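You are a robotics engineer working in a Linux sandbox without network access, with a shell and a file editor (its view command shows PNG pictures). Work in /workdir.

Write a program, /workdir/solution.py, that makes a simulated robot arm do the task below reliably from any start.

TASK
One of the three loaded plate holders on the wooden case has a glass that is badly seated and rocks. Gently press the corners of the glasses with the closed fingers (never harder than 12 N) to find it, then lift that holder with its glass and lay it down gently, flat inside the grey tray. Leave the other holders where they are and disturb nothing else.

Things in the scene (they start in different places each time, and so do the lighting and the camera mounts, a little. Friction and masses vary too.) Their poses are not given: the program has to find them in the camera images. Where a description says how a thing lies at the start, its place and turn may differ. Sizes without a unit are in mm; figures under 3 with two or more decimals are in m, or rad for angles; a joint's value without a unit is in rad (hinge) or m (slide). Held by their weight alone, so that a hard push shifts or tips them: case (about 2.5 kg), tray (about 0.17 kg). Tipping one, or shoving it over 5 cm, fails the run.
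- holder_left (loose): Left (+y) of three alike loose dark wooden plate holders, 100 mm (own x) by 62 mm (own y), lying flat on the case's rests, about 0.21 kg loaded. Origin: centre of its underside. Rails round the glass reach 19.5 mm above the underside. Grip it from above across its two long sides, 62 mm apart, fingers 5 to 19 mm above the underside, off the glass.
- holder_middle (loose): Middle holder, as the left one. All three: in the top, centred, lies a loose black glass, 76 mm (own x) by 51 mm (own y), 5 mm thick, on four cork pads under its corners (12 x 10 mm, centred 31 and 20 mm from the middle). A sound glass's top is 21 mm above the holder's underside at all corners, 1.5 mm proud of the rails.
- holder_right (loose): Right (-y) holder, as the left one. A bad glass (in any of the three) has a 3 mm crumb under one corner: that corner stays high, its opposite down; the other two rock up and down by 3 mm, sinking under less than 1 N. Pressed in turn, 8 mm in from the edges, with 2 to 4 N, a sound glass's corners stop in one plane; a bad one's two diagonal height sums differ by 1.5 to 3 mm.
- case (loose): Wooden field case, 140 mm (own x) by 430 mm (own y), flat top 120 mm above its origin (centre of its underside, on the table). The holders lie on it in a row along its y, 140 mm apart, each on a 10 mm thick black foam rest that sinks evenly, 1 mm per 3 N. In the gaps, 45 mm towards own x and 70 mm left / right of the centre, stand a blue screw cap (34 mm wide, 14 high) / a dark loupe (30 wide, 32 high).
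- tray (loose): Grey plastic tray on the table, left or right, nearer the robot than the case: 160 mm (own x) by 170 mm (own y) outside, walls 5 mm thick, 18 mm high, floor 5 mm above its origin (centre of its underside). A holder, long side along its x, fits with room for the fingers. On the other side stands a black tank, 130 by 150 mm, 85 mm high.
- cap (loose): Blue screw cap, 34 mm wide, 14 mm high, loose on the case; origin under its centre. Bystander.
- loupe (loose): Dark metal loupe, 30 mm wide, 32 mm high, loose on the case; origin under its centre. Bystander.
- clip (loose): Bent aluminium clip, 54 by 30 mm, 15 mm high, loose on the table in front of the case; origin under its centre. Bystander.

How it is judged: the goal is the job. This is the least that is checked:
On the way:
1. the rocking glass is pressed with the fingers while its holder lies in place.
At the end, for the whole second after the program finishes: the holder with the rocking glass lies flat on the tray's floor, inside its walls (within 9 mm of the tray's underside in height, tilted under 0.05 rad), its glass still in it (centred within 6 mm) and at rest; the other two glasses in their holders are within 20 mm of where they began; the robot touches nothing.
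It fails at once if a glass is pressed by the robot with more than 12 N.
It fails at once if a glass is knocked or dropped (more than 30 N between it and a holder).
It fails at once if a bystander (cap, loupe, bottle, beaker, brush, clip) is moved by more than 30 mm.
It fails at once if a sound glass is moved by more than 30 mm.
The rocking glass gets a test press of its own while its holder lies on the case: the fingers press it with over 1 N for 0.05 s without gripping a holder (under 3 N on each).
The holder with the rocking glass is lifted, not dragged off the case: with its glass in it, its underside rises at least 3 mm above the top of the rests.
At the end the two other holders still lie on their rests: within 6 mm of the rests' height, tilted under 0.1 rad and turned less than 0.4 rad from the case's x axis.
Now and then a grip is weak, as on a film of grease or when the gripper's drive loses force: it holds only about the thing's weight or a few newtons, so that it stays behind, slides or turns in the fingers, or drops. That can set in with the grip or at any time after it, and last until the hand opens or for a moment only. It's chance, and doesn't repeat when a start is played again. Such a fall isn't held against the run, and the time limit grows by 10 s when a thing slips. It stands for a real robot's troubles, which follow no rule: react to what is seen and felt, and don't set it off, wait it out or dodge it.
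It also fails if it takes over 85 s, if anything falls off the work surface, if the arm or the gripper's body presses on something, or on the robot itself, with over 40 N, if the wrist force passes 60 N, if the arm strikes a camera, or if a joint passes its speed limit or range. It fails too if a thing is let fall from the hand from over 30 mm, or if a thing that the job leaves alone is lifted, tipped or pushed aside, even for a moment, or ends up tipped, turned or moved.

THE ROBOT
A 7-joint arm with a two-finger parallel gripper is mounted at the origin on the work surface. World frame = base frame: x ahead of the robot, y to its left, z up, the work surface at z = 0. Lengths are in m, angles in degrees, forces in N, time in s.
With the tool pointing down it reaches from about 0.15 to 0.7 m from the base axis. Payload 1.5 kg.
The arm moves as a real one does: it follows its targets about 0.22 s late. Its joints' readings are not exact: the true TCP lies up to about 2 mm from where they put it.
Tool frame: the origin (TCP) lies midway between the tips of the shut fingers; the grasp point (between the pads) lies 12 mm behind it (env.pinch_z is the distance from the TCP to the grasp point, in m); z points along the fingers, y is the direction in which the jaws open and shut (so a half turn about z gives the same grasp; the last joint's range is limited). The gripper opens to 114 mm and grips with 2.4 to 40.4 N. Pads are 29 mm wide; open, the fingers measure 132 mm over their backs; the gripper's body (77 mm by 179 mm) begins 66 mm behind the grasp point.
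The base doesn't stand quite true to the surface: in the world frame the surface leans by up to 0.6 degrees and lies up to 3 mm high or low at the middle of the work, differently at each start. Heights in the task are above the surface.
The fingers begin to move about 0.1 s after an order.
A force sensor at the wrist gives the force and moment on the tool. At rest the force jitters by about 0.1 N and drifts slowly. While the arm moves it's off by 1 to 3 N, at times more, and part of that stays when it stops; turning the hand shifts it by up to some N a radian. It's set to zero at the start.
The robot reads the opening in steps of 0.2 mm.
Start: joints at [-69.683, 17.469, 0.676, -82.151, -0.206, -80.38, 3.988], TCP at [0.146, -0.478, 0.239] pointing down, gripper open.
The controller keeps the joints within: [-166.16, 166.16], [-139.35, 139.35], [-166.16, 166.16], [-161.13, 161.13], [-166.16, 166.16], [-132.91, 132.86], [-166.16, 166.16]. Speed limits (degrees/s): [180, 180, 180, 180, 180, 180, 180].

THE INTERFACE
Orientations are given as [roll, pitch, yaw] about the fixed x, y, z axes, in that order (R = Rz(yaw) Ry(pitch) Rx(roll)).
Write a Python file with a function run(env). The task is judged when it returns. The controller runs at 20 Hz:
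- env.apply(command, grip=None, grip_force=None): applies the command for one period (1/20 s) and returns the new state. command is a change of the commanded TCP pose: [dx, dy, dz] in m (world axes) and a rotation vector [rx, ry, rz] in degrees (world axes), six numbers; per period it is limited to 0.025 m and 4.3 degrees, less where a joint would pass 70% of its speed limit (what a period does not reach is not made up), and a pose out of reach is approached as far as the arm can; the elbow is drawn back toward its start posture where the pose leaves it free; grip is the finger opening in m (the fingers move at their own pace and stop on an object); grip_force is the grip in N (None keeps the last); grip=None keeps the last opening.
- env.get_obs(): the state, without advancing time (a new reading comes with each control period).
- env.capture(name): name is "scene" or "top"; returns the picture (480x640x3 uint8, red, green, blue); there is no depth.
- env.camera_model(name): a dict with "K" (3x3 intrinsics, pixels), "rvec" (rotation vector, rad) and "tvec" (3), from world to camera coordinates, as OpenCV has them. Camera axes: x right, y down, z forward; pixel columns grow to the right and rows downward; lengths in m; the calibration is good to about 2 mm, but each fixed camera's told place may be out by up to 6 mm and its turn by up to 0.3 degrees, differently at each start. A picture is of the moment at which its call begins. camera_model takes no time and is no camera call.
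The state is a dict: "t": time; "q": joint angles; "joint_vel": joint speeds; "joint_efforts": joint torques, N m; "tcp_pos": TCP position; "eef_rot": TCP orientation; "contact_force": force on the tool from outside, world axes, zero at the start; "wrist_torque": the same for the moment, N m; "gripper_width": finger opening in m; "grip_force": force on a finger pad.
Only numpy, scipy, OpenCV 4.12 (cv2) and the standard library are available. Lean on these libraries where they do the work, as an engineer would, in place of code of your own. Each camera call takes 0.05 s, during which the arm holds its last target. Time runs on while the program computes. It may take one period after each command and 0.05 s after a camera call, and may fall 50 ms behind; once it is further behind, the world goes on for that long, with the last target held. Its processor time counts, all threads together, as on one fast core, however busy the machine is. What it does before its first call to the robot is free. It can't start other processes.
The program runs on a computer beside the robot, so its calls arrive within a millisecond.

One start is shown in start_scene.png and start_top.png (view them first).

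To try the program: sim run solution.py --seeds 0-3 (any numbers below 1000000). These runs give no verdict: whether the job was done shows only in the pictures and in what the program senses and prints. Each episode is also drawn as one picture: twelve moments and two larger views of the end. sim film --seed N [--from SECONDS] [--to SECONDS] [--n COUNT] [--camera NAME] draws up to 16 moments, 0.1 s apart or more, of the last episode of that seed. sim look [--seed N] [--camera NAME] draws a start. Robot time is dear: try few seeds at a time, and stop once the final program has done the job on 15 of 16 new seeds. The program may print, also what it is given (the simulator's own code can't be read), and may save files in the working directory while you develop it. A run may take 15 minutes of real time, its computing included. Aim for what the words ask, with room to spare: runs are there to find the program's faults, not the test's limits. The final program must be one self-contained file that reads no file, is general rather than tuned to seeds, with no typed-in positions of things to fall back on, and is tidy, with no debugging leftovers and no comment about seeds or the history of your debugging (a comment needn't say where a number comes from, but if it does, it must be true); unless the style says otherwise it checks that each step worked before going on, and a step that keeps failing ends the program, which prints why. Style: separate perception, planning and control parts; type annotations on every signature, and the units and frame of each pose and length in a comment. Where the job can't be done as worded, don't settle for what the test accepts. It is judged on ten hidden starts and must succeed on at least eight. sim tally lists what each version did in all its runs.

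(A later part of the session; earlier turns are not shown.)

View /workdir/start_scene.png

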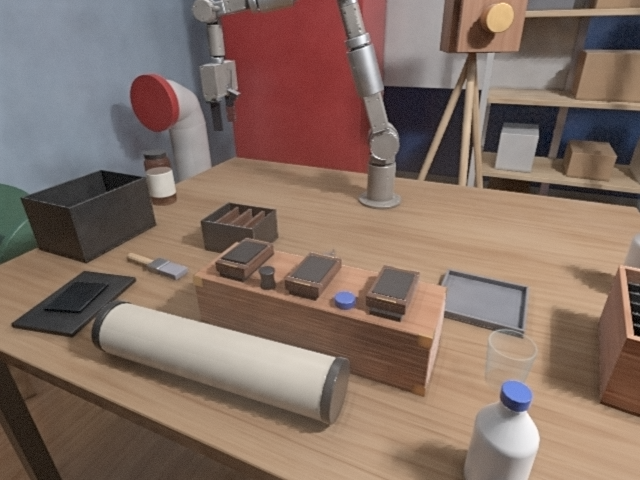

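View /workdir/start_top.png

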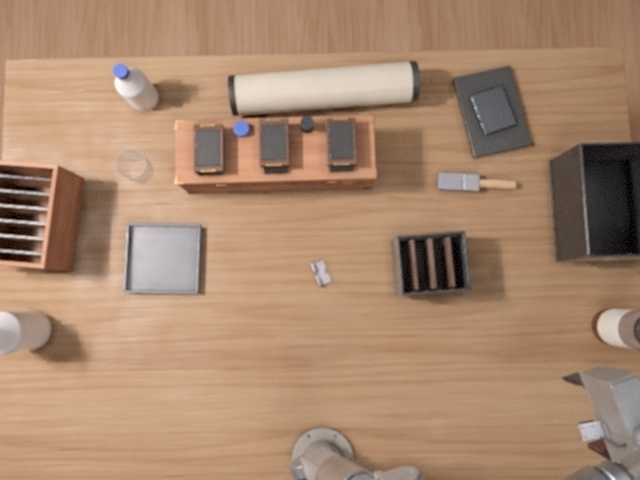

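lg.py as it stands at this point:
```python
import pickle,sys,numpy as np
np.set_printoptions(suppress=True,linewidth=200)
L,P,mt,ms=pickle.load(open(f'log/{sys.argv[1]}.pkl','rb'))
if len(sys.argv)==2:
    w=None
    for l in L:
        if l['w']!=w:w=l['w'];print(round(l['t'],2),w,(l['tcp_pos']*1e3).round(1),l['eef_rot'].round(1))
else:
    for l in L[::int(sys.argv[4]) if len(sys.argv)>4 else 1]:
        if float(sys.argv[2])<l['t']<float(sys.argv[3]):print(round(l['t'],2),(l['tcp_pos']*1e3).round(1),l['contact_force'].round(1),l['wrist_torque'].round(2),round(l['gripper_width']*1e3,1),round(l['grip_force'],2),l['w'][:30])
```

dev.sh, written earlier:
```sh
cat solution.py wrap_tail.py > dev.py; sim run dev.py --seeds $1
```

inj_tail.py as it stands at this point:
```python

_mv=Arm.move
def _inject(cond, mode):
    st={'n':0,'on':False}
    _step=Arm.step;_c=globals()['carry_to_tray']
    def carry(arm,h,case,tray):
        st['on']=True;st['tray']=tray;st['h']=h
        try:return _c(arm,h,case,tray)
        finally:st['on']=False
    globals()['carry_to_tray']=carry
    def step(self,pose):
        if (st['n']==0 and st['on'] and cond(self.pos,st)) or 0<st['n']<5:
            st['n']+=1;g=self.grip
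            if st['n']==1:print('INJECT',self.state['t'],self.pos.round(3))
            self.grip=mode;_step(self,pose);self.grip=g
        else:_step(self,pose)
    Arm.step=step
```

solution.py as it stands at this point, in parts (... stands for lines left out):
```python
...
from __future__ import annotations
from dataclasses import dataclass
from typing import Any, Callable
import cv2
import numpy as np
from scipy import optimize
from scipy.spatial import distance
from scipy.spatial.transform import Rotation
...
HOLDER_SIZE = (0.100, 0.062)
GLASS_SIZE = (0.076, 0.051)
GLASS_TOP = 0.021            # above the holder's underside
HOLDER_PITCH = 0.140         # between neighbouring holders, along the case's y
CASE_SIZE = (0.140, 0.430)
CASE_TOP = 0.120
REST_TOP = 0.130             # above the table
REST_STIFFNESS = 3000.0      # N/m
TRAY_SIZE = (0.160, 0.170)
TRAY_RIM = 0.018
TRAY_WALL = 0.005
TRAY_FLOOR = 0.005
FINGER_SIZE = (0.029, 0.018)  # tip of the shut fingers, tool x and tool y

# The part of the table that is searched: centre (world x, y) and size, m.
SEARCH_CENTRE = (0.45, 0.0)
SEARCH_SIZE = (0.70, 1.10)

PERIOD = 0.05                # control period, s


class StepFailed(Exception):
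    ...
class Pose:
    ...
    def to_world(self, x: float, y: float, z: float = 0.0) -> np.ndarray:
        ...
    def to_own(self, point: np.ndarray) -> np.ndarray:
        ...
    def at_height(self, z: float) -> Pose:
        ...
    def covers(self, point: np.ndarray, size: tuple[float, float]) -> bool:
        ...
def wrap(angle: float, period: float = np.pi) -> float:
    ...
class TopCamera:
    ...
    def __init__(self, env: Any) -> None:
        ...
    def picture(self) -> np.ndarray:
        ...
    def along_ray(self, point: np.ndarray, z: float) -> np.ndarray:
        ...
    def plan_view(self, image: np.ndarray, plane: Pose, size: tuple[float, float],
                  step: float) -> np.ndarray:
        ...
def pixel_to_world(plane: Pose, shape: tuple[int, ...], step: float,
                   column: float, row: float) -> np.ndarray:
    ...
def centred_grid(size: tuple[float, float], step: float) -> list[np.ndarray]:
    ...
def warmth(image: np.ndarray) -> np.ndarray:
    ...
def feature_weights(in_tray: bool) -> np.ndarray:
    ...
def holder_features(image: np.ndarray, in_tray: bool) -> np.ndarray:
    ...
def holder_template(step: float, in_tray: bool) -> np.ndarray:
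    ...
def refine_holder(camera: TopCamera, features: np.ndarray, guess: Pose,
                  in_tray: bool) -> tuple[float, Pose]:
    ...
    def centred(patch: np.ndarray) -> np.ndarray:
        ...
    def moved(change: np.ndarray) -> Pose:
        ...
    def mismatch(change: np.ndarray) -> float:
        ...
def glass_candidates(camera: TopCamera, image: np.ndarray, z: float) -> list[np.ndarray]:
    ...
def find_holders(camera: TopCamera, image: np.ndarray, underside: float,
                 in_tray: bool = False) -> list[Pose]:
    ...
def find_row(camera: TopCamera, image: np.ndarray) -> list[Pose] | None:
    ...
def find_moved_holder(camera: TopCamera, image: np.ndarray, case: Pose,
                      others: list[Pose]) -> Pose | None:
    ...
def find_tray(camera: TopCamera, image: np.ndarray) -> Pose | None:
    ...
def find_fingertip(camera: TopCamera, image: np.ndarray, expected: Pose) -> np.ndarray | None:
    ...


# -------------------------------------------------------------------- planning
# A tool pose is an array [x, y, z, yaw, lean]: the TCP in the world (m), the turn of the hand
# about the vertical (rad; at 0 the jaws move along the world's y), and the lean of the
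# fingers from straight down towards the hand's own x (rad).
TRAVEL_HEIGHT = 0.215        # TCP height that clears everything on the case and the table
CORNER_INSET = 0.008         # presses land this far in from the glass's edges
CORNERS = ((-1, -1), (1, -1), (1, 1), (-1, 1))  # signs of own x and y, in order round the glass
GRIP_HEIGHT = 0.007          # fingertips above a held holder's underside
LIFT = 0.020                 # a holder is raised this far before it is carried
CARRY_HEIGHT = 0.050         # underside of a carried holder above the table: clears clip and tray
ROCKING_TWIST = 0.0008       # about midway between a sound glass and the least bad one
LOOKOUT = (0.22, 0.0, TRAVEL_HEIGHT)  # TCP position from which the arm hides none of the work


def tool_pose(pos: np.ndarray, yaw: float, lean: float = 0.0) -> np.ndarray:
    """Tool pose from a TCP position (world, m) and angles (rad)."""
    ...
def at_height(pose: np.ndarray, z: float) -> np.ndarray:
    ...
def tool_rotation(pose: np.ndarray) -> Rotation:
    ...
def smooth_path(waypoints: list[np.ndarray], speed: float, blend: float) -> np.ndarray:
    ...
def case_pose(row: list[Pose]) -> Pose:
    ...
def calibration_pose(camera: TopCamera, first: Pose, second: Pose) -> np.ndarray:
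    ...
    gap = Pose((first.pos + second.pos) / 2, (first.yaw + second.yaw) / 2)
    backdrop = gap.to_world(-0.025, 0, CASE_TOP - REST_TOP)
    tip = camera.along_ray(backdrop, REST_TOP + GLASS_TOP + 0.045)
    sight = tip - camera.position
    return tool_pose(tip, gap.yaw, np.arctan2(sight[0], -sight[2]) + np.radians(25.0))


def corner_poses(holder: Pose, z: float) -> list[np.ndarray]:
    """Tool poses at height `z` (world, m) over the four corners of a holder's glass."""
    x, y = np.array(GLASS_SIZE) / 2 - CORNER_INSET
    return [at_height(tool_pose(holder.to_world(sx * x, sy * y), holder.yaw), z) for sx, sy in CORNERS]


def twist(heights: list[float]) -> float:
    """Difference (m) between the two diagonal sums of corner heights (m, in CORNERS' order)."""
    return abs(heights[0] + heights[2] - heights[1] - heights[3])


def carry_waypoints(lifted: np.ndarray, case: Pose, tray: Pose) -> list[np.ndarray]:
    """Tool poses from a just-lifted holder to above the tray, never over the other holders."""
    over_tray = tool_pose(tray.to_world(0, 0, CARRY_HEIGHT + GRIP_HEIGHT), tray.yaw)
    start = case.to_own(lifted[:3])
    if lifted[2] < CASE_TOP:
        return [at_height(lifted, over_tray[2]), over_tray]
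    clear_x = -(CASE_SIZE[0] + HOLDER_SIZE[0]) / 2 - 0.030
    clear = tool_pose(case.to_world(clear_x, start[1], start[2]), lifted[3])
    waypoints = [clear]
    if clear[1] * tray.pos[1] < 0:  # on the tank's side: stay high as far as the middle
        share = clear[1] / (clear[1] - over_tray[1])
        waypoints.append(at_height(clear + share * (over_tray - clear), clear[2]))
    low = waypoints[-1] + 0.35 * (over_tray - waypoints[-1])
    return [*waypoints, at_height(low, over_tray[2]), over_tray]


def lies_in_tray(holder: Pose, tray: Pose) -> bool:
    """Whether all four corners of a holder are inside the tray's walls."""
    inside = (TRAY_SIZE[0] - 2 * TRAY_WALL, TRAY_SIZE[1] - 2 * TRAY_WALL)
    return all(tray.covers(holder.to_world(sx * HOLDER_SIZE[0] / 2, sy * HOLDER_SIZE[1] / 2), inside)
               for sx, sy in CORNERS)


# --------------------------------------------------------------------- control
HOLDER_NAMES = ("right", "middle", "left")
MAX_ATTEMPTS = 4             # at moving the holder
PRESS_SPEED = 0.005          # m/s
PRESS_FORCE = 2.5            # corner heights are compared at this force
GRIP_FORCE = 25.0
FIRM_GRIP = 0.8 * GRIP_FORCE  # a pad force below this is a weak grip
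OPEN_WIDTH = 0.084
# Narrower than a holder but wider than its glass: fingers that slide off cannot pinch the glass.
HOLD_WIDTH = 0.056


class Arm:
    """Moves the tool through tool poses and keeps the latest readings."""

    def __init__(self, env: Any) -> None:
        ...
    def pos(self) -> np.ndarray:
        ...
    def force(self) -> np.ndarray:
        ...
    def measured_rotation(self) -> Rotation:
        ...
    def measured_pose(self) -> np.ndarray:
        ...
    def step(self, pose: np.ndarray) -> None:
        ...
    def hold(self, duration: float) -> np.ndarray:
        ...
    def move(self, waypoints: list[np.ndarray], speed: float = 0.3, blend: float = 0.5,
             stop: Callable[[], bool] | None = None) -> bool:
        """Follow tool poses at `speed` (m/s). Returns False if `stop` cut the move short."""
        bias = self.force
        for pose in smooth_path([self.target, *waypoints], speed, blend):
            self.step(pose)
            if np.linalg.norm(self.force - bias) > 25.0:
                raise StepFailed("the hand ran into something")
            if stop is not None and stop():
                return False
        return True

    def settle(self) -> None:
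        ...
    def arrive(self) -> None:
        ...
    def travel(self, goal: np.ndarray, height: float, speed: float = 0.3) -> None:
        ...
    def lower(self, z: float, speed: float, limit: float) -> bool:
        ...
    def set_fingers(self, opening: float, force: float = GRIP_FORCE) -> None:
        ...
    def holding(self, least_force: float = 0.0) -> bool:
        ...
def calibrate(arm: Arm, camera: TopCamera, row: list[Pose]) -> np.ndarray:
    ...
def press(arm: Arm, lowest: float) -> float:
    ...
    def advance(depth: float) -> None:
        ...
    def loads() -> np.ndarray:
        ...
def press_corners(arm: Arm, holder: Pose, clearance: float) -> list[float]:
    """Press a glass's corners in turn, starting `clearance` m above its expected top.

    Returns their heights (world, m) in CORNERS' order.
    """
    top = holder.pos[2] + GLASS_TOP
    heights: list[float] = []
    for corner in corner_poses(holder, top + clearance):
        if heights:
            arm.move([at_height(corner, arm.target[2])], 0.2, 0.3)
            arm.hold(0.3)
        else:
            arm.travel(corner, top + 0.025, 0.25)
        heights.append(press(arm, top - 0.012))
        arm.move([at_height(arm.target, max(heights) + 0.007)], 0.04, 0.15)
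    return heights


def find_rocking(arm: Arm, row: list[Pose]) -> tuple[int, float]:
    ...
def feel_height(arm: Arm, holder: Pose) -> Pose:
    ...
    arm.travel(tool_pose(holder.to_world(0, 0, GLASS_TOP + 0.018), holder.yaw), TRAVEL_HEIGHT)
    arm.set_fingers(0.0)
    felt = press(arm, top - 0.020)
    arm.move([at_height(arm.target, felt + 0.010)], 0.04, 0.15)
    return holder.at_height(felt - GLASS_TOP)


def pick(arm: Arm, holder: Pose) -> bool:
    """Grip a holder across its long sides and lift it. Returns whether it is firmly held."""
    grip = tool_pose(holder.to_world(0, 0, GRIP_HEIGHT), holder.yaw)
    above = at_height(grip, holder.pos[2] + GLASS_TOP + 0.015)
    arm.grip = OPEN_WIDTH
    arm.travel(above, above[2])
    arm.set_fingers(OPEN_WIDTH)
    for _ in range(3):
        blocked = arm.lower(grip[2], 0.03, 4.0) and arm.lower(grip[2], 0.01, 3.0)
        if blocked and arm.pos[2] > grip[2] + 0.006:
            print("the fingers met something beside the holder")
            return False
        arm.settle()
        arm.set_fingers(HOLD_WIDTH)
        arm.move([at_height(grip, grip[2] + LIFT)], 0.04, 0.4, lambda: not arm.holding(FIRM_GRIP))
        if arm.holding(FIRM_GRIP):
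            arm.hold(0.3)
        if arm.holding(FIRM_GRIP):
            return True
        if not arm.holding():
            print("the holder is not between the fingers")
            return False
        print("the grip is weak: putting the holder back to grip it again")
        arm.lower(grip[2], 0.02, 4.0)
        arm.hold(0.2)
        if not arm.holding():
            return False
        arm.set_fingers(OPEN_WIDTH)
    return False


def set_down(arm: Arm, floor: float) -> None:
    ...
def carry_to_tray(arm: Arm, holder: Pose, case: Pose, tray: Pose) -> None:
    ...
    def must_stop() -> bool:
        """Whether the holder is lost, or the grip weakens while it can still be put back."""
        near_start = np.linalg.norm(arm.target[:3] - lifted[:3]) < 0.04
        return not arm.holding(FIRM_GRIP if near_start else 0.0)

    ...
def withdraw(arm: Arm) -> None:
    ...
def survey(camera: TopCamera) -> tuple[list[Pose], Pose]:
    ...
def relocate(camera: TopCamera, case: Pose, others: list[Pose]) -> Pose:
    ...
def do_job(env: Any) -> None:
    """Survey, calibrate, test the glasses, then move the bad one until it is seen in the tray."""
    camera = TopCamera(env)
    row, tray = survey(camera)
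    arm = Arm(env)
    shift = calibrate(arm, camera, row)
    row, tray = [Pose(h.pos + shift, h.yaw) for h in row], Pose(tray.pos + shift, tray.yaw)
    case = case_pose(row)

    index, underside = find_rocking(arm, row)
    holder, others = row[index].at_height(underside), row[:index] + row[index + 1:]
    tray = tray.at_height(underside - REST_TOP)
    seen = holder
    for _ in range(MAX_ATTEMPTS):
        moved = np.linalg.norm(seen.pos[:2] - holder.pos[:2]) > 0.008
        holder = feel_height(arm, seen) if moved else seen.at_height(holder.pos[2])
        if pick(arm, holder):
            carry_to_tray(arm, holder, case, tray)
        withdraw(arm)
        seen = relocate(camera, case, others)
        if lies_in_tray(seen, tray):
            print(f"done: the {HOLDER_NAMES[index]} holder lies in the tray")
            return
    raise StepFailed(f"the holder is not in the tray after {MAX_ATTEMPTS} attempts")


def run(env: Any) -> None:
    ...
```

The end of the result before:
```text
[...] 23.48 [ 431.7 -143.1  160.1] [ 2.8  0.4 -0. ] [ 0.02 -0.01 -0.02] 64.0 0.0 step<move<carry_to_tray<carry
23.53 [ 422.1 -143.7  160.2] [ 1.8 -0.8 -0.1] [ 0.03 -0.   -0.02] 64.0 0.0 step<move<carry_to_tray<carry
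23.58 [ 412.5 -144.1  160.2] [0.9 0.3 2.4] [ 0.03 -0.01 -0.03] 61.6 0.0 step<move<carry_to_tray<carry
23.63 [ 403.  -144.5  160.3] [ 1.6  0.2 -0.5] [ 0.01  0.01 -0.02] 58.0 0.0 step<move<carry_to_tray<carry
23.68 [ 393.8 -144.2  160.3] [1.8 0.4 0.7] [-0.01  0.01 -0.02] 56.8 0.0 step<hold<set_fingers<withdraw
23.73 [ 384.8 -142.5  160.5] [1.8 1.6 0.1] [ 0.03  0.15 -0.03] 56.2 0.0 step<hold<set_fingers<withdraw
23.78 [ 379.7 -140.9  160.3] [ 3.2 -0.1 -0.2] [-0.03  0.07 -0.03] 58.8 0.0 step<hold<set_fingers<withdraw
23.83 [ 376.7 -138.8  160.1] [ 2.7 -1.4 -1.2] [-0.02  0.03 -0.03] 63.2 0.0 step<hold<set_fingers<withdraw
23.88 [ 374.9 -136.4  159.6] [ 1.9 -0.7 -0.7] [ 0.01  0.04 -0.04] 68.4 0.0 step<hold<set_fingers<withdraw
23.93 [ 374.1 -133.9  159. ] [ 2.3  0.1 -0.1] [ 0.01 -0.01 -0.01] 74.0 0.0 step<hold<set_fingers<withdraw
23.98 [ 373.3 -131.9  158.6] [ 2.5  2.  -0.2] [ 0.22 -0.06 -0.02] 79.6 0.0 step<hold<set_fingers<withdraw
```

```bash
cd /workdir; python3 - <<'E'
s=open('solution.py').read()
def rep(a,b):
    global s
    assert a in s,a
    s=s.replace(a,b)
rep('''tool x and tool y
''','''tool x and tool y
HAND_SIZE = (0.077, 0.179)    # the gripper's body, tool x and tool y
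''')
rep('''def carry_waypoints(''','''def overlap(first: Pose, first_size: tuple[float, float],
            second: Pose, second_size: tuple[float, float]) -> bool:
    """Whether two centred rectangles (own-frame sizes, m) overlap, seen from above."""
    boxes = [(tuple(1000 * pose.pos[:2]), tuple(1000 * np.array(size)), np.degrees(pose.yaw))
             for pose, size in ((first, first_size), (second, second_size))]
    return cv2.rotatedRectangleIntersection(*boxes)[0] != cv2.INTERSECT_NONE


def hand_fits(holder: Pose, case: Pose) -> bool:
    """Whether the gripper's body stays clear of the case when it grips this holder."""
    padded_case = (CASE_SIZE[0] + 0.020, CASE_SIZE[1] + 0.020)
    return holder.pos[2] > CASE_TOP / 2 or not overlap(holder, HAND_SIZE, case, padded_case)


def grip_pose(holder: Pose, tray: Pose) -> np.ndarray:
    """Tool pose for gripping a holder; above the rim if it has fallen against a tray wall."""
    pose = tool_pose(holder.to_world(0, 0, GRIP_HEIGHT), holder.yaw)
    jaws = (FINGER_SIZE[0], OPEN_WIDTH + FINGER_SIZE[1])
    if overlap(holder, jaws, tray, TRAY_SIZE) and not inside_walls(holder, jaws, tray):
        highest = holder.pos[2] + GLASS_TOP - 0.006
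        return at_height(pose, np.clip(tray.pos[2] + TRAY_RIM + 0.002, pose[2], highest))
    return pose


def carry_waypoints(''')
a=s.index("def lies_in_tray(");b=s.index("# ------",a)
s=s[:a]+s[b:]
rep('''def hand_fits(''','''def inside_walls(pose: Pose, size: tuple[float, float], tray: Pose) -> bool:
    """Whether a centred rectangle (own-frame size, m) lies wholly inside the tray's walls."""
    inside = (TRAY_SIZE[0] - 2 * TRAY_WALL, TRAY_SIZE[1] - 2 * TRAY_WALL)
    return all(tray.covers(pose.to_world(sx * size[0] / 2, sy * size[1] / 2), inside)
               for sx, sy in CORNERS)


def hand_fits(''')
rep("lies_in_tray(seen, tray)","inside_walls(seen, HOLDER_SIZE, tray)")
rep('''OPEN_WIDTH = 0.084
''','')
rep('''LIFT = 0.020 ''','''OPEN_WIDTH = 0.084           # finger opening round a holder; passes the cap and the loupe
LIFT = 0.020 ''')
rep("CARRY_HEIGHT = 0.050","CARRY_HEIGHT = 0.040")
rep('''def pick(arm: Arm, holder: Pose) -> bool:
    """Grip a holder across its long sides and lift it. Returns whether it is firmly held."""
    grip = tool_pose(holder.to_world(0, 0, GRIP_HEIGHT), holder.yaw)
''','''def pick(arm: Arm, holder: Pose, grip: np.ndarray) -> bool:
    """Grip a holder at tool pose `grip` and lift it. Returns whether it is firmly held."""
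''')
rep("if pick(arm, holder):","if pick(arm, holder, grip_pose(holder, tray)):")
rep('''        moved = np.linalg.norm(seen.pos[:2]''','''        if not hand_fits(seen, case):
            raise StepFailed("the holder fell too close to the case for the hand to grip it")
        moved = np.linalg.norm(seen.pos[:2]''')
rep('''        near_start = np''','''        if not arm.holding(FIRM_GRIP):
            arm.grip_force = MAX_GRIP_FORCE
        near_start = np''')
rep('''"""Whether the holder is lost, or the grip weakens while it can still be put back."""''','''"""Squeeze harder if the grip weakens; stop if the holder is lost or can still go back."""''')
rep("GRIP_FORCE = 25.0\n","GRIP_FORCE = 25.0\nMAX_GRIP_FORCE = 40.0\n")
rep("- bias) > 25.0","- bias) > 15.0")
open('solution.py','w').write(s)
E
sed -i 's/^def _inject(cond, mode):/def _inject(cond, mode):/' inj_tail.py
mk(){ (cat solution.py inj_tail.py; echo "$2"; cat wrap_tail.py) > $1.py; }
mk injA "_inject(lambda p,s: p[1]>0.06, .066)"
mk injB "_inject(lambda p,s: np.linalg.norm((p-s['tray'].pos)[:2])<0.085, .066)"
mk injC "_inject(lambda p,s: s['h'].pos[0]-p[0]>0.15, .066)"
sim run injA.py --seeds 8 & sim run injB.py --seeds 10 & sim run injC.py --seeds 0; wait
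```

```text
seed 10: ran (33.93 s, 2.52 s of it while the program computed)
  peaks (forces smoothed over 0.04 s; joint_speed as a share of its limit): {'wrist_N': 3.4, 'joint_speed': 0.39}
  printed:
    shift [ 3.5 -0.7  0. ] [[0.654, -0.168], [0.661, -0.027], [0.673, 0.103]]
    right glass: diagonals differ by 1.81 mm
    INJECT 26.5167 [ 0.466 -0.247  0.055]
    the holder slipped on the way
    giving up: cannot see the holder lying face up with its glass in it
    log 151175
seed 10 drawn, picture: /workdir/pics/film_29_10.png
1 run
seed 8: ran (57.13 s, 2.73 s of it while the program computed)
  peaks (forces smoothed over 0.04 s; joint_speed as a share of its limit): {'wrist_N': 17.79, 'joint_speed': 0.3}
  printed:
    shift [5.3 4.3 0. ] [[0.508, -0.145], [0.498, -0.002], [0.506, 0.138]]
    right glass: diagonals differ by 1.97 mm
    INJECT 24.8667 [0.34  0.061 0.1  ]
    the holder slipped on the way
    seen 28.6 [0.334 0.08  0.   ] -4.8 others moved [(0.1, -0.0), (0.1, 0.0)]
    the fingers met something beside the holder
    seen 40.9 [0.333 0.08  0.   ] -4.0 others moved [(0.1, 0.3), (0.2, 0.2)]
    the fingers met something beside the holder
    seen 48.4 [0.333 0.079 0.   ] -4.7 others moved [(0.1, 0.3), (0.2, 0.4)]
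    the fingers met something beside the holder
    seen 55.8 [0.332 0.079 0.   ] -3.6 others moved [(0.1, 0.3), (0.2, 0.4)]
    giving up: the holder is not in the tray after 4 attempts
    log 242765
seed 8 drawn, picture: /workdir/pics/film_27_8.png
1 run
seed 0: ran (63.68 s, 3.33 s of it while the program computed)
  peaks (forces smoothed over 0.04 s; joint_speed as a share of its limit): {'wrist_N': 7.12, 'joint_speed': 0.36}
  printed:
    shift [-1.6 -0.9  0. ] [[0.517, -0.183], [0.526, -0.035], [0.545, 0.104]]
    right glass: diagonals differ by 0.21 mm
    middle glass: diagonals differ by 1.86 mm
    INJECT 37.6583 [ 0.372 -0.055  0.13 ]
    the holder slipped on the way
    seen 41.5 [ 0.355 -0.086  0.   ] -3.4 others moved [(0.1, -0.0), (0.0, 0.0)]
    giving up: cannot see the holder lying face up with its glass in it
    log 027785
seed 0 drawn, picture: /workdir/pics/film_28_0.png
1 run
```

```bash
cd /workdir; python3 lg.py 242765 33 39 3; python3 lg.py 027785 | tail -22;python3 lg.py 027785 46 58 4; cat > v4.py <<'E'
import pickle,sys,glob,cv2,numpy as np,solution as S
out=[]
orig=S.refine_holder
def rf(*a):
    r=orig(*a);print(round(r[0],2),r[1].pos[:2].round(2),end=' ');return r
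S.refine_holder=rf
for f,i,xy in eval(sys.argv[1]):
    L,P,mt,ms=pickle.load(open(f'log/{f}.pkl','rb'))
    class E:
        def camera_model(s,n):return mt
    c=S.TopCamera(E());im=np.mean([P[i][1],P[i+1][1]],0,dtype=np.float32)
    print(f,end=' ');S.find_holders(c,im,.005,True);print('|',end='');S.find_holders(c,im,0);print()
    out.append(c.plan_view(im,S.Pose(np.r_[xy,.026],0),(.22,.22),.0006))
cv2.imwrite('r.png',np.hstack(out)[:,:,::-1].astype(np.uint8))
E
python3 v4.py "[('151175',-2,(.43,-.31)),('242765',4,(.33,.08)),('027785',4,(.355,-.086)),('027785',-2,(.29,-.345))]"
```

View /workdir/r.png

```text
33.08 [332.6  79.3  27.3] [1.9 0.5 0.1] [ 0.03 -0.02 -0.02] 0.4 0.0 step<advance<press<feel_height
33.23 [332.6  79.3  26.5] [ 2.2  0.2 -0.3] [ 0.01 -0.02 -0.03] 0.4 0.0 step<advance<press<feel_height
33.38 [332.6  79.3  25.8] [1.9 0.3 0.1] [ 0.03 -0.01 -0.02] 0.4 0.0 step<advance<press<feel_height
33.52 [332.6  79.3  25. ] [2.1 0.2 0.1] [ 0.03 -0.02 -0.04] 0.4 0.0 step<advance<press<feel_height
33.67 [332.6  79.3  24.6] [1.8 0.2 4.4] [ 0.07  0.02 -0.02] 0.4 2.19 step<advance<press<feel_height
33.83 [332.6  79.3  24.6] [2.1 0.  7.4] [ 0.07  0.03 -0.02] 0.4 3.69 step<move<feel_height<do_job
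33.98 [332.6  79.3  24.6] [2.2 0.  7.1] [ 0.09  0.02 -0.02] 0.4 3.37 step<move<feel_height<do_job
34.12 [328.5  78.2  25.4] [ 2.9 -0.9  0. ] [ 0.   -0.   -0.02] 0.4 0.0 step<move<feel_height<do_job
34.27 [330.6  78.8  30.5] [ 2.1  0.4 -0.8] [ 0.01 -0.02 -0.03] 0.4 0.0 step<move<travel<pick
34.42 [332.1  79.2  34.1] [2.3 0.1 0.2] [ 0.02 -0.01 -0.02] 7.4 0.0 step<move<travel<pick
34.58 [332.4  79.3  37. ] [1.9 0.1 0.2] [ 0.02 -0.01 -0.02] 23.8 0.0 step<move<travel<pick
34.73 [332.6  79.3  39.5] [1.8 0.3 0.1] [ 0.02 -0.02 -0.03] 40.8 0.0 step<arrive<travel<pick
34.88 [332.6  79.3  40.4] [ 1.8  0.2 -0.1] [ 0.02 -0.02 -0.01] 57.6 0.0 step<hold<set_fingers<pick
35.02 [332.6  79.3  40.7] [ 2.2 -0.1 -0.1] [ 0.02 -0.01 -0.01] 74.6 0.0 step<hold<set_fingers<pick
35.17 [332.6  79.2  40.8] [ 2.   0.1 -0.1] [ 0.02 -0.02 -0.03] 83.6 0.0 step<hold<set_fingers<pick
35.33 [332.7  79.2  40.8] [ 2.  -0.1 -0.1] [ 0.02 -0.03 -0.02] 84.0 0.0 step<hold<set_fingers<pick
35.48 [332.7  79.2  40.9] [ 2.1  0.2 -0.1] [ 0.02 -0.02 -0.03] 84.0 0.0 step<hold<lower<pick
35.62 [332.7  79.2  40.9] [ 2.   0.  -0.2] [ 0.03 -0.02 -0.03] 84.0 0.0 step<move<lower<pick
35.77 [333.9  79.7  40.8] [2.3 0.1 0.6] [ 0.02 -0.01 -0.01] 84.0 0.0 step<move<lower<pick
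35.92 [335.4  80.4  37.6] [ 2.6  0.2 -0.3] [ 0.02 -0.02 -0.02] 84.0 0.0 step<move<lower<pick
36.08 [333.9  79.9  32.4] [ 1.9 -0.5  0.1] [ 0.02 -0.   -0.03] 84.0 0.0 step<move<lower<pick
36.23 [333.1  79.8  27.3] [ 2.  -0.4  0.8] [ 0.02 -0.01 -0.02] 84.0 0.0 step<move<lower<pick
36.38 [332.8  79.4  22.5] [2.6 0.3 0.4] [ 0.02 -0.02 -0.02] 84.0 0.0 step<move<lower<pick
36.52 [333.3  79.   19.3] [ 0.8 -0.3 15.8] [0.67 0.1  0.12] 84.0 7.97 step<lower<pick<do_job
36.67 [333.2  79.1  19.3] [ 0.9 -0.7 15.1] [ 0.56 -0.   -0.  ] 84.0 7.44 step<hold<lower<pick
36.83 [333.2  79.   19.4] [ 1.2 -0.4 10.8] [0.39 0.01 0.  ] 84.0 5.33 step<hold<lower<pick
36.98 [333.1  79.   19.4] [ 1.7 -0.2  9.8] [ 0.38 -0.07 -0.01] 84.0 4.79 step<hold<lower<pick
37.12 [333.1  79.   19.4] [ 1.8 -0.2  9.8] [ 0.43 -0.1  -0.03] 84.0 4.69 step<move<lower<pick
37.27 [333.1  79.   19.4] [ 1.7 -0.2  9.6] [ 0.4  -0.05 -0.01] 84.0 4.7 step<move<lower<pick
37.42 [333.1  79.   19.4] [ 1.3 -0.3  9.7] [0.37 0.03 0.01] 84.0 4.77 step<move<lower<pick
37.58 [333.2  79.1  19.2] [ 0.3 -0.6 16.4] [0.63 0.13 0.04] 84.0 8.12 step<lower<pick<do_job
37.73 [333.1  79.1  19.3] [ 1.1 -0.3 14.3] [0.57 0.02 0.01] 84.0 7.17 step<hold<lower<pick
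37.88 [333.1  79.1  19.3] [ 1.  -0.4 11.7] [ 0.46  0.01 -0.  ] 84.0 5.83 step<hold<lower<pick
38.02 [333.1  79.   19.4] [ 1.2 -0.3 10.9] [ 0.44 -0.01 -0.01] 84.0 5.42 step<move<withdraw<do_job
38.17 [332.8  79.1  19.6] [ 3.4 -0.2  4.2] [ 0.31 -0.18 -0.02] 84.0 2.47 step<move<withdraw<do_job
38.33 [327.4  77.5  22.1] [ 1.1 -0.1 -0.1] [ 0.    0.06 -0.02] 84.0 0.0 step<move<withdraw<do_job
38.48 [332.2  78.9  29.1] [2.6 0.4 0. ] [ 0.03 -0.07 -0.01] 84.0 0.0 step<move<withdraw<do_job
38.62 [332.3  79.2  33.3] [2.  0.4 0.5] [ 0.03 -0.02 -0.02] 84.0 0.0 step<move<withdraw<do_job
38.77 [332.1  79.2  39.1] [ 2.   0.1 -0.3] [ 0.02 -0.02 -0.03] 84.0 0.0 step<move<withdraw<do_job
38.92 [332.4  79.   59.2] [ 1.6 -1.4  0.4] [ 0.01 -0.03 -0.04] 84.0 0.0 step<move<withdraw<do_job
46.96 step<move<travel<pick [351.4 -85.5  31.4] [-179.9    0.6   -3.5]
47.36 step<arrive<travel<pick [355.2 -85.7  39.9] [-180.    -0.    -3.4]
47.41 step<hold<set_fingers<pick [355.2 -85.8  40.6] [-180.    -0.    -3.4]
48.11 step<hold<lower<pick [355.1 -86.   42.1] [180.    0.   -3.4]
48.26 step<move<lower<pick [355.1 -86.1  42.1] [180.   -0.   -3.4]
49.41 step<hold<settle<pick [355.  -86.1  15.4] [180.    0.   -3.4]
49.61 step<settle<pick<do_job [355.1 -86.1  13.5] [180.    0.   -3.4]
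49.71 step<hold<set_fingers<pick [355.1 -86.1  13.3] [180.   -0.   -3.4]
50.16 step<move<pick<do_job [355.1 -86.1  13.1] [180.    0.   -3.4]
51.06 step<hold<pick<do_job [354.9 -86.   31.5] [-180.     0.    -3.4]
51.36 step<move<carry_to_tray<carry [355.  -86.   32.9] [-180.     0.    -3.4]
53.36 step<hold<lower<set_down [ 288.2 -341.6   51.7] [179.8  -0.1   7. ]
53.51 step<move<lower<set_down [ 288.1 -343.7   50.6] [179.9  -0.1   7.3]
54.31 step<hold<set_down<carry_to_tray [ 288.6 -344.6   28.2] [180.   -0.    7.5]
54.51 step<hold<lower<set_down [ 288.2 -344.7   25.5] [180.   -0.    7.4]
54.66 step<move<lower<set_down [ 288.2 -344.7   25.1] [180.   -0.    7.4]
56.06 step<lower<set_down<carry_to_tray [ 288.2 -344.6   16.6] [-180.     0.     7.4]
56.11 step<hold<lower<set_down [ 288.2 -344.6   16.5] [-180.     0.     7.4]
56.41 step<hold<set_fingers<set_down [ 288.2 -344.6   16.5] [-180.     0.1    7.4]
56.96 step<hold<set_fingers<withdraw [ 288.2 -344.8   16.2] [-180.     0.     7.4]
57.06 step<move<withdraw<do_job [ 288.3 -344.8   16.6] [-180.     0.     7.4]
59.56 step<hold<withdraw<do_job [224.1 -11.6 218.5] [179.9  -0.4  -0.2]
46.01 [355.1 -86.2  27.6] [-2.4 -0.8 -0.1] [-0.01  0.07  0.03] 0.4 0.0 step<advance<press<feel_height
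46.21 [355.1 -86.1  26.6] [-2.4 -1.   0.9] [-0.02  0.09  0.02] 0.4 0.32 step<advance<press<feel_height
46.41 [355.  -86.1  26.2] [-2.3 -0.6  5. ] [0.05 0.12 0.02] 0.4 2.53 step<advance<press<feel_height
46.61 [355.  -86.1  26.2] [-2.4 -0.9  6.4] [0.07 0.11 0.02] 0.4 3.24 step<move<feel_height<do_job
46.81 [352.9 -85.5  26.9] [-3.9 -0.3  0.3] [0.01 0.07 0.01] 0.4 0.06 step<move<feel_height<do_job
47.01 [353.2 -85.9  32.9] [-3.  -1.1 -0.6] [-0.01  0.07  0.02] 0.4 0.0 step<move<travel<pick
47.21 [354.8 -86.   37.1] [-2.2 -0.9 -0.9] [-0.    0.08  0.03] 18.2 0.0 step<move<travel<pick
47.41 [355.2 -85.8  40.6] [-2.2 -0.7  0.3] [-0.01  0.08  0.01] 40.8 0.0 step<hold<set_fingers<pick
47.61 [355.1 -85.9  41.8] [-2.7 -1.  -0.3] [-0.02  0.08  0.02] 63.4 0.0 step<hold<set_fingers<pick
47.81 [355.1 -86.   42. ] [-2.3 -1.2 -0. ] [-0.03  0.07  0.01] 82.6 0.0 step<hold<set_fingers<pick
48.01 [355.1 -86.   42. ] [-2.5 -0.9 -0.2] [-0.02  0.08  0.01] 84.0 0.0 step<hold<set_fingers<pick
48.21 [355.1 -86.1  42.1] [-2.4 -1.2 -0.1] [-0.02  0.07  0.02] 84.0 0.0 step<hold<lower<pick
48.41 [355.1 -86.1  42.1] [-2.3 -0.7 -0.1] [-0.01  0.09  0.02] 84.0 0.0 step<move<lower<pick
48.61 [358.2 -86.8  40.7] [-1.9 -2.2  0.5] [-0.03  0.04  0.01] 84.0 0.0 step<move<lower<pick
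48.81 [356.4 -86.4  33.7] [-3.  -1.  -0.6] [-0.01  0.08  0.01] 84.0 0.0 step<move<lower<pick
49.01 [355.5 -86.2  26.9] [-1.7 -1.7  0.6] [-0.01  0.06  0.01] 84.0 0.0 step<move<lower<pick
49.21 [355.2 -86.1  20.7] [-2.6  0.   0.4] [-0.02  0.07  0.02] 84.0 0.0 step<move<lower<pick
49.41 [355.  -86.1  15.4] [-2.4 -1.5 -0. ] [-0.01  0.07  0.02] 84.0 0.0 step<hold<settle<pick
49.61 [355.1 -86.1  13.5] [-2.2 -0.5  0.4] [-0.02  0.07  0.02] 84.0 0.0 step<settle<pick<do_job
49.81 [355.1 -86.1  13.2] [-2.3 -1.1 -0. ] [-0.03  0.08  0.01] 81.6 0.0 step<hold<set_fingers<pick
50.01 [355.1 -86.1  13.1] [-2.3 -0.7 -0.1] [-0.04  0.09  0.02] 62.0 24.82 step<hold<set_fingers<pick
50.21 [355.1 -86.1  13.1] [-2.3 -1.1  0.2] [-0.06  0.08  0.02] 62.0 24.79 step<move<pick<do_job
50.41 [354.9 -86.   13.1] [-1.5 -1.4 -0.4] [-0.08 -0.03  0.02] 62.0 24.79 step<move<pick<do_job
50.61 [351.3 -85.   15.7] [-3.2  0.1 -1.6] [0.01 0.08 0.03] 62.0 24.79 step<move<pick<do_job
50.81 [354.3 -85.9  24.5] [-2.5 -0.3 -1.2] [-0.04  0.03  0.02] 62.0 24.79 step<move<pick<do_job
51.01 [354.9 -86.   30.7] [-2.1 -0.7 -1.8] [-0.01  0.08  0.02] 62.0 24.79 step<move<pick<do_job
51.21 [355.  -86.   32.6] [-2.4 -1.2 -1.7] [-0.02  0.08  0.02] 62.0 24.79 step<hold<pick<do_job
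51.41 [355.  -86.   32.9] [-2.5 -0.8 -2. ] [-0.03  0.08  0.02] 62.0 24.79 step<move<carry_to_tray<carry
51.61 [354.9 -86.   34.3] [-2.2 -0.5 -2.2] [-0.    0.08  0.02] 62.0 24.79 step<move<carry_to_tray<carry
51.81 [353.6 -92.3  40.7] [-1.8 -1.1 -1.7] [0.03 0.06 0.01] 62.0 24.79 step<move<carry_to_tray<carry
52.01 [ 348.1 -116.    47.4] [-1.5 -1.6 -1.2] [0.01 0.07 0.02] 62.0 24.79 step<move<carry_to_tray<carry
52.21 [ 340.  -150.9   51.4] [-2.7  0.1 -1.6] [-0.02  0.06  0.01] 62.0 24.79 step<move<carry_to_tray<carry
52.41 [ 330.3 -188.9   52.3] [-2.1 -2.3 -0.9] [-0.01  0.09  0.01] 62.0 24.79 step<move<carry_to_tray<carry
52.61 [ 320.3 -227.5   52.5] [-1.7 -1.3 -0.7] [-0.02  0.09  0.02] 62.0 24.79 step<move<carry_to_tray<carry
52.81 [ 310.  -266.5   52.6] [-2.2 -1.1 -1.6] [-0.03  0.08  0.03] 62.0 24.79 step<move<carry_to_tray<carry
53.01 [ 298.7 -305.2   52.9] [-2.9 -1.5 -1.1] [-0.03  0.09  0.02] 62.0 24.79 step<move<carry_to_tray<carry
53.21 [ 289.9 -333.7   52.9] [-1.7 -2.3 -1.1] [-0.09  0.1   0.03] 62.0 24.79 step<move<carry_to_tray<carry
53.41 [ 288.1 -342.6   51.2] [-3.  -1.1 -1.3] [-0.04  0.09  0.02] 62.0 24.79 step<hold<lower<set_down
53.61 [ 288.2 -344.1   50. ] [-2.6 -1.4 -1.9] [-0.02  0.07  0.03] 62.0 24.79 step<move<lower<set_down
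53.81 [ 288.9 -344.3   47.1] [-3.1 -0.9 -2.1] [0.01 0.12 0.03] 62.0 24.79 step<move<lower<set_down
54.01 [ 290.5 -344.8   39.8] [-2.8 -1.1 -1.4] [-0.02  0.08  0.03] 62.0 24.79 step<move<lower<set_down
54.21 [ 288.7 -344.    31.5] [-3.1 -1.7 -1.6] [-0.03  0.08  0.03] 62.0 24.79 step<move<lower<set_down
54.41 [ 288.3 -344.6   26.4] [-2.4 -1.  -1.4] [-0.03  0.09  0.01] 62.0 24.79 step<hold<set_down<carry_to_tr
54.61 [ 288.2 -344.7   25.2] [-2.5 -1.2 -1.6] [-0.03  0.08  0.02] 62.0 24.79 step<hold<lower<set_down
54.81 [ 288.2 -344.7   24.8] [-2.6 -1.3 -1.6] [-0.03  0.07  0.02] 62.0 24.79 step<move<lower<set_down
55.01 [ 288.2 -344.7   23.8] [-3.  -1.4 -1.7] [-0.02  0.09  0.02] 62.0 24.79 step<move<lower<set_down
55.21 [ 288.2 -344.6   22.3] [-2.3 -1.3 -1.9] [-0.04  0.08  0.02] 62.0 24.79 step<move<lower<set_down
55.41 [ 288.2 -344.6   20.7] [-2.5 -1.3 -1.4] [-0.02  0.07  0.02] 62.0 24.79 step<move<lower<set_down
55.61 [ 288.2 -344.6   19.1] [-2.6 -1.4 -2. ] [-0.03  0.07  0.03] 62.0 24.79 step<move<lower<set_down
55.81 [ 288.2 -344.6   17.5] [-2.7 -1.3 -1.9] [-0.03  0.08  0.03] 62.0 24.79 step<move<lower<set_down
56.01 [ 288.2 -344.6   16.6] [-2.7 -0.7  3. ] [0.01 0.11 0.01] 62.0 24.78 step<move<lower<set_down
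56.21 [ 288.2 -344.6   16.5] [-3.3  0.4  6.6] [0.15 0.21 0.01] 62.0 24.78 step<hold<lower<set_down
56.41 [ 288.2 -344.6   16.5] [-2.8 -0.1  6.9] [0.05 0.13 0.  ] 62.0 24.78 step<hold<set_fingers<set_down
56.61 [ 288.3 -345.    15.9] [-2.3 -1.2 -0.3] [-0.03  0.06  0.03] 74.2 0.0 step<hold<set_fingers<set_down
56.81 [ 288.3 -344.9   16. ] [-2.8 -1.4  0.5] [-0.03  0.07  0.02] 83.8 0.0 step<hold<set_fingers<set_down
57.01 [ 288.2 -344.8   16.4] [-3.3 -1.2  0.3] [-0.05  0.08  0.03] 84.0 0.0 step<hold<set_fingers<withdraw
57.21 [ 288.1 -344.5   17.5] [-2.8 -1.7 -0.1] [-0.04  0.06  0.01] 84.0 0.0 step<move<withdraw<do_job
57.41 [ 286.1 -342.5   22.8] [-2.8 -1.1  0.1] [-0.02  0.08  0.02] 84.0 0.0 step<move<withdraw<do_job
57.61 [ 287.3 -343.7   29.9] [-2.8 -1.6 -0.5] [-0.05  0.08  0.02] 84.0 0.0 step<move<withdraw<do_job
57.81 [ 288.1 -344.4   36.2] [-2.9 -1.7  0.5] [-0.04  0.09  0.01] 84.0 0.0 step<move<withdraw<do_job
151175 |0.52 [ 0.62 -0.34] 0.66 [ 0.46 -0.28] 0.64 [ 0.69 -0.19] 0.94 [ 0.69 -0.03] 0.92 [0.71 0.12] 
242765 |0.64 [ 0.54 -0.16] 0.61 [ 0.15 -0.12] 0.92 [ 0.51 -0.  ] 0.83 [0.33 0.08] 0.92 [0.52 0.15] 
027785 |0.9 [ 0.54 -0.2 ] 0.63 [ 0.17 -0.1 ] 0.82 [ 0.36 -0.09] 0.67 [ 0.52 -0.04] 0.89 [0.57 0.12] 
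027785 0.57 [ 0.29 -0.34] |0.9 [ 0.54 -0.2 ] 0.64 [ 0.16 -0.1 ] 0.66 [ 0.52 -0.04] 0.89 [0.57 0.12]
```

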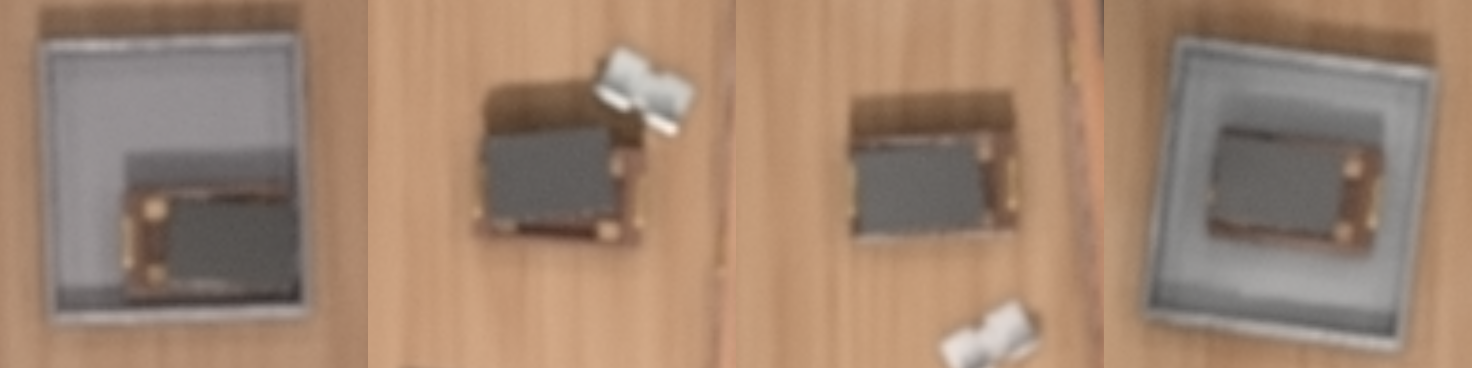

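```bash
cd /workdir; python3 - <<'E'
s=open('solution.py').read()
def rep(a,b):
    global s
    assert a in s,a
    s=s.replace(a,b)
rep('''def pick(arm: Arm, holder: Pose, grip: np.ndarray) -> bool:
    """Grip a holder at tool pose `grip` and lift it. Returns whether it is firmly held."""
''','''def pick(arm: Arm, holder: Pose, grip: np.ndarray) -> bool:
    """Grip a holder at tool pose `grip` and lift it. Returns whether it is firmly held."""
    speed = 0.03 if holder.pos[2] > CASE_TOP else 0.01  # a fallen holder may have things beside it
''')
rep("arm.lower(grip[2], 0.03, 4.0) and arm.lower(grip[2], 0.01, 3.0)","arm.lower(grip[2], speed, 3.5) and arm.lower(grip[2], 0.008, 2.5)")
open('solution.py','w').write(s)
E
sh dev.sh 100-103 | grep -v drawn;  sh dev.sh 104-107 | grep -v drawn
```

```text
seed 100: ran (50.18 s, 0.72 s of it while the program computed)
  peaks (forces smoothed over 0.04 s; joint_speed as a share of its limit): {'wrist_N': 3.9, 'joint_speed': 0.43}
  printed:
    shift [7.4 9.9 0. ] [[0.583, -0.234], [0.597, -0.099], [0.615, 0.043]]
    right glass: diagonals differ by 0.12 mm
    middle glass: diagonals differ by 1.58 mm
    seen 48.9 [ 0.352 -0.392  0.005] -0.3 others moved [(0.2, 0.1), (0.1, -0.1)]
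    done: the middle holder lies in the tray
    log 036550
seed 101: ran (49.33 s, 0.78 s of it while the program computed)
  peaks (forces smoothed over 0.04 s; joint_speed as a share of its limit): {'wrist_N': 4.23, 'joint_speed': 0.43}
  printed:
    shift [4.5 1.6 0. ] [[0.679, -0.203], [0.686, -0.062], [0.669, 0.084]]
    right glass: diagonals differ by 0.21 mm
    middle glass: diagonals differ by 1.91 mm
    seen 48.0 [0.44  0.272 0.005] 3.7 others moved [(0.3, 0.3), (0.1, 0.0)]
    done: the middle holder lies in the tray
    log 194708
seed 102: ran (63.3 s, 0.75 s of it while the program computed)
  peaks (forces smoothed over 0.04 s; joint_speed as a share of its limit): {'wrist_N': 4.07, 'joint_speed': 0.42}
  printed:
    shift [-1.6 -3.4  0. ] [[0.681, -0.159], [0.691, -0.023], [0.69, 0.118]]
    right glass: diagonals differ by 0.11 mm
    middle glass: diagonals differ by 0.18 mm
    left glass: diagonals differ by 1.92 mm
    seen 62.0 [ 0.481 -0.343  0.005] -6.9 others moved [(0.1, -0.0), (0.2, -0.0)]
    done: the left holder lies in the tray
    log 086390
seed 103: ran (61.39 s, 0.69 s of it while the program computed)
  peaks (forces smoothed over 0.04 s; joint_speed as a share of its limit): {'wrist_N': 3.33, 'joint_speed': 0.35}
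  printed:
    shift [-0.9 -8.6  0. ] [[0.617, -0.142], [0.612, -0.008], [0.606, 0.128]]
    right glass: diagonals differ by 0.02 mm
    middle glass: diagonals differ by 0.10 mm
    left glass: diagonals differ by 1.99 mm
    seen 60.1 [0.389 0.306 0.005] -3.8 others moved [(0.1, -0.0), (0.1, 0.1)]
    done: the left holder lies in the tray
    log 162365
4 run
seed 104: ran (34.39 s, 0.69 s of it while the program computed)
  peaks (forces smoothed over 0.04 s; joint_speed as a share of its limit): {'wrist_N': 5.05, 'joint_speed': 0.36}
  printed:
    shift [ 9.4 -2.2  0. ] [[0.603, -0.17], [0.611, -0.031], [0.616, 0.107]]
    right glass: diagonals differ by 1.81 mm
    seen 33.1 [ 0.364 -0.383  0.005] -7.0 others moved [(0.1, 0.1), (0.0, 0.1)]
    done: the right holder lies in the tray
    log 036542
seed 105: ran (35.03 s, 0.93 s of it while the program computed)
  peaks (forces smoothed over 0.04 s; joint_speed as a share of its limit): {'wrist_N': 2.9, 'joint_speed': 0.48}
  printed:
    shift [-1.5 -6.   0. ] [[0.653, -0.023], [0.662, 0.116], [0.657, 0.256]]
    right glass: diagonals differ by 2.10 mm
    seen 33.7 [ 0.431 -0.262  0.005] -5.6 others moved [(0.2, -0.8), (0.1, -0.1)]
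    done: the right holder lies in the tray
    log 234127
seed 106: ran (48.76 s, 0.61 s of it while the program computed)
  peaks (forces smoothed over 0.04 s; joint_speed as a share of its limit): {'wrist_N': 4.08, 'joint_speed': 0.38}
  printed:
    shift [2.5 5.5 0. ] [[0.622, -0.17], [0.61, -0.031], [0.624, 0.108]]
    right glass: diagonals differ by 0.06 mm
    middle glass: diagonals differ by 1.93 mm
    seen 47.5 [0.39  0.321 0.005] -4.9 others moved [(0.1, -0.0), (0.0, 0.0)]
    done: the middle holder lies in the tray
    log 279204
seed 107: ran (60.75 s, 0.75 s of it while the program computed)
  peaks (forces smoothed over 0.04 s; joint_speed as a share of its limit): {'wrist_N': 3.55, 'joint_speed': 0.3}
  printed:
    shift [5.7 6.3 0. ] [[0.55, -0.174], [0.545, -0.028], [0.547, 0.104]]
    right glass: diagonals differ by 0.11 mm
    middle glass: diagonals differ by 0.02 mm
    left glass: diagonals differ by 1.85 mm
    seen 59.5 [0.339 0.321 0.005] -6.4 others moved [(0.2, 0.1), (0.1, -0.1)]
    done: the left holder lies in the tray
    log 092575
4 run
```

```bash
cd /workdir; cat > st.py <<'E'
import pickle,sys,numpy as np
np.set_printoptions(suppress=True,linewidth=200)
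for f in sys.argv[1:]:
    L,P,mt,ms=pickle.load(open(f'log/{f}.pkl','rb'))
    pr=[l for l in L if 'press_corners' in l['w']]
    far=max(pr,key=lambda l:np.hypot(*l['tcp_pos'][:2]))
    pk=[];cur=0
    for l in pr:
        if l['grip_force']>0:cur=max(cur,2*l['grip_force'])
        elif cur:pk.append(round(cur,1));cur=0
    ca=[l for l in L if 'carry' in l['w'] and l['g']<.06]
    print(f,round(np.hypot(*far['tcp_pos'][:2]),3),far['q'].round(),far['eef_rot'].round(1),'press',min(pk),max(pk),len(pk),'min grip',round(min(l['grip_force'] for l in ca),1),'q6 min',round(min(abs(l['q'][5]) for l in L)))
E
python3 st.py 036550 194708 086390 162365 036542 234127 279204 092575
```

View /workdir/pics/film_30_102.png

```text
036550 0.666 [-22.  42.   6. -57.  -4. -82. -11.] [180.   -0.2  -5.4] press 2.7 3.9 7 min grip 25.0 q6 min 25
194708 0.747 [-17.  57.  12. -25. -10. -97. -12.] [179.9  -0.2   0.4] press 2.7 4.3 7 min grip 24.9 q6 min 18
086390 0.732 [ 10.  54.  10. -34.  -8. -93.  18.] [-179.9   -0.2   -2. ] press 2.6 4.1 11 min grip 25.0 q6 min 21
162365 0.669 [-15.  42.   7. -56.  -5. -82. -13.] [180.   -0.2   3.7] press 2.6 3.3 11 min grip 25.0 q6 min 24
036542 0.668 [-17.  42.   7. -56.  -5. -82.  -7.] [179.6  -0.1  -4.1] press 2.7 4.1 3 min grip 24.9 q6 min 27
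234127 0.684 [ -5.  44.   8. -51.  -6. -85.   2.] [180.   -0.2   0.2] press 2.6 2.8 4 min grip 25.0 q6 min 30
279204 0.678 [-16.  43.   7. -54.  -5. -83. -10.] [179.7  -0.2  -0.5] press 0.1 4.1 8 min grip 25.0 q6 min 22
092575 0.616 [-17.  34.   4. -69.  -3. -76. -15.] [179.9  -0.2   2.7] press 2.8 3.4 11 min grip 25.0 q6 min 28
```

```text
The path /workdir/pics/film_30_102.png does not exist. Please provide a valid path.
```

```bash
cd /workdir; python3 - <<'E'
s=open('solution.py').read()
def rep(a,b):
    global s
    assert a in s,a
    s=s.replace(a,b)
a=s.index("def corner_poses(");b=s.index("def twist(")
s=s[:a]+'''def corner_poses(holder: Pose, z: float) -> list[np.ndarray]:
    """Tool poses at height `z` (world, m) over the four corners of a holder's glass.

    At the edge of the arm's reach the fingers lean outward on the two far corners. Both get
    the same lean, and each diagonal has one of them, so it drops out of the twist.
    """
    x, y = np.array(GLASS_SIZE) / 2 - CORNER_INSET
    points = [holder.at_height(z).to_world(sx * x, sy * y) for sx, sy in CORNERS]
    lean = max(0.0, max(np.hypot(*point[:2]) for point in points) - UPRIGHT_REACH) / WRIST_LENGTH
    return [tool_pose(point, holder.yaw, lean if sx > 0 else 0.0)
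            for point, (sx, _) in zip(points, CORNERS)]


'''+s[b:]
rep("CORNER_INSET =","UPRIGHT_REACH = 0.74         # from the base axis, with the fingers vertical at the glasses' height\nWRIST_LENGTH = 0.25          # reach gained per rad of lean\nCORNER_INSET =")
rep('''            arm.move([at_height(corner, arm.target[2])], 0.2, 0.3)
''','''            heel = FINGER_SIZE[0] * corner[4]  # a leaning fingertip needs more room below it
            arm.move([at_height(corner, arm.target[2] + heel)], 0.2, 0.3)
''')
open('solution.py','w').write(s)
E
mk(){ (cat solution.py; echo "$2"; cat wrap_tail.py) > $1.py; }
mk injA "UPRIGHT_REACH=0.69
_g=grip_pose
grip_pose=lambda h,t:_g(h,t)+[0,0,.008,0,0]"
mk injB "_c=carry_to_tray;_st=Arm.step;N=[0]
def carry_to_tray(arm,*a):
    N[0]+=1;k=[0]
    def step(self,p):
        k[0]+=1;g=self.grip_force
        if N[0]==1 and k[0]>5 and self.grip==HOLD_WIDTH:self.grip_force=3.
        _st(self,p);self.grip_force=g
    Arm.step=step;_c(arm,*a);Arm.step=_st"
sim run injA.py --seeds 101 & sim run injB.py --seeds 104; wait; python3 st.py 194708; python3 lg.py 194708 | tail -16
```

```text
seed 104: ran (48.16 s, 1.46 s of it while the program computed)
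  peaks (forces smoothed over 0.04 s; joint_speed as a share of its limit): {'wrist_N': 4.08, 'joint_speed': 0.36}
  printed:
    shift [ 9.4 -1.7  0. ] [[0.603, -0.17], [0.611, -0.031], [0.616, 0.107]]
    right glass: diagonals differ by 1.83 mm
    the grip is weak: putting the holder back
    seen 30.7 [ 0.613 -0.17   0.13 ] -4.3 others moved [(0.0, 0.0), (0.1, -0.0)]
    seen 46.9 [ 0.364 -0.382  0.005] -7.0 others moved [(0.1, 0.1), (0.0, 0.0)]
    done: the right holder lies in the tray
    log 036542
seed 104 drawn, picture: /workdir/pics/film_39_104.png
1 run
seed 101: ran (52.33 s, 0.73 s of it while the program computed)
  peaks (forces smoothed over 0.04 s; joint_speed as a share of its limit): {'wrist_N': 3.07, 'joint_speed': 0.43}
  printed:
    shift [4.5 1.6 0. ] [[0.679, -0.203], [0.686, -0.062], [0.669, 0.084]]
    right glass: diagonals differ by 0.10 mm
    middle glass: diagonals differ by 1.37 mm
    seen 51.0 [0.44  0.272 0.005] 3.6 others moved [(0.2, 0.2), (0.1, -0.1)]
    done: the middle holder lies in the tray
    log 194708
seed 101 drawn, picture: /workdir/pics/film_38_101.png
1 run
194708 0.746 [-20.  43.   8. -54.  -3. -71. -14.] [179.9 -13.    0.4] press 2.6 3.1 8 min grip 25.0 q6 min 18
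39.24 settle<pick<do_job<run [690.8 -60.2 145.7] [180.   -0.    0.8]
39.29 hold<set_fingers<pick<do_job [690.8 -60.2 145.6] [180.   -0.    0.8]
39.74 move<pick<do_job<run [690.8 -60.4 145.3] [180.   -0.    0.8]
40.64 hold<pick<do_job<run [690.4 -59.9 160.4] [-180.     0.3    0.7]
40.94 move<carry_to_tray<do_job<run [690.7 -59.8 164.5] [-180.     0.1    0.8]
44.34 hold<lower<set_down<carry_to_tray [440.  274.4  48.1] [-179.9   -0.1    3.7]
44.49 move<lower<set_down<carry_to_tray [439.5 276.8  47.5] [180.   -0.    3.7]
45.29 hold<set_down<carry_to_tray<do_job [439.6 277.9  25.7] [-180.    -0.     3.6]
45.49 hold<lower<set_down<carry_to_tray [439.5 277.8  23. ] [-180.    -0.     3.6]
45.64 move<lower<set_down<carry_to_tray [439.5 277.7  22.5] [-180.    -0.     3.6]
46.69 lower<set_down<carry_to_tray<do_job [439.5 277.6  16.8] [180.   -0.    3.6]
46.74 hold<lower<set_down<carry_to_tray [439.5 277.6  16.8] [180.   -0.    3.6]
47.04 hold<set_fingers<set_down<carry_to_tray [439.5 277.6  16.8] [-180.    -0.     3.6]
47.59 hold<set_fingers<withdraw<do_job [439.  277.2  17.1] [180.    0.    3.6]
47.69 move<withdraw<do_job<run [439.2 277.4  17.4] [180.    0.    3.6]
50.19 hold<withdraw<do_job<run [228.4   8.6 218.5] [-179.7   -0.3   -0.1]
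```

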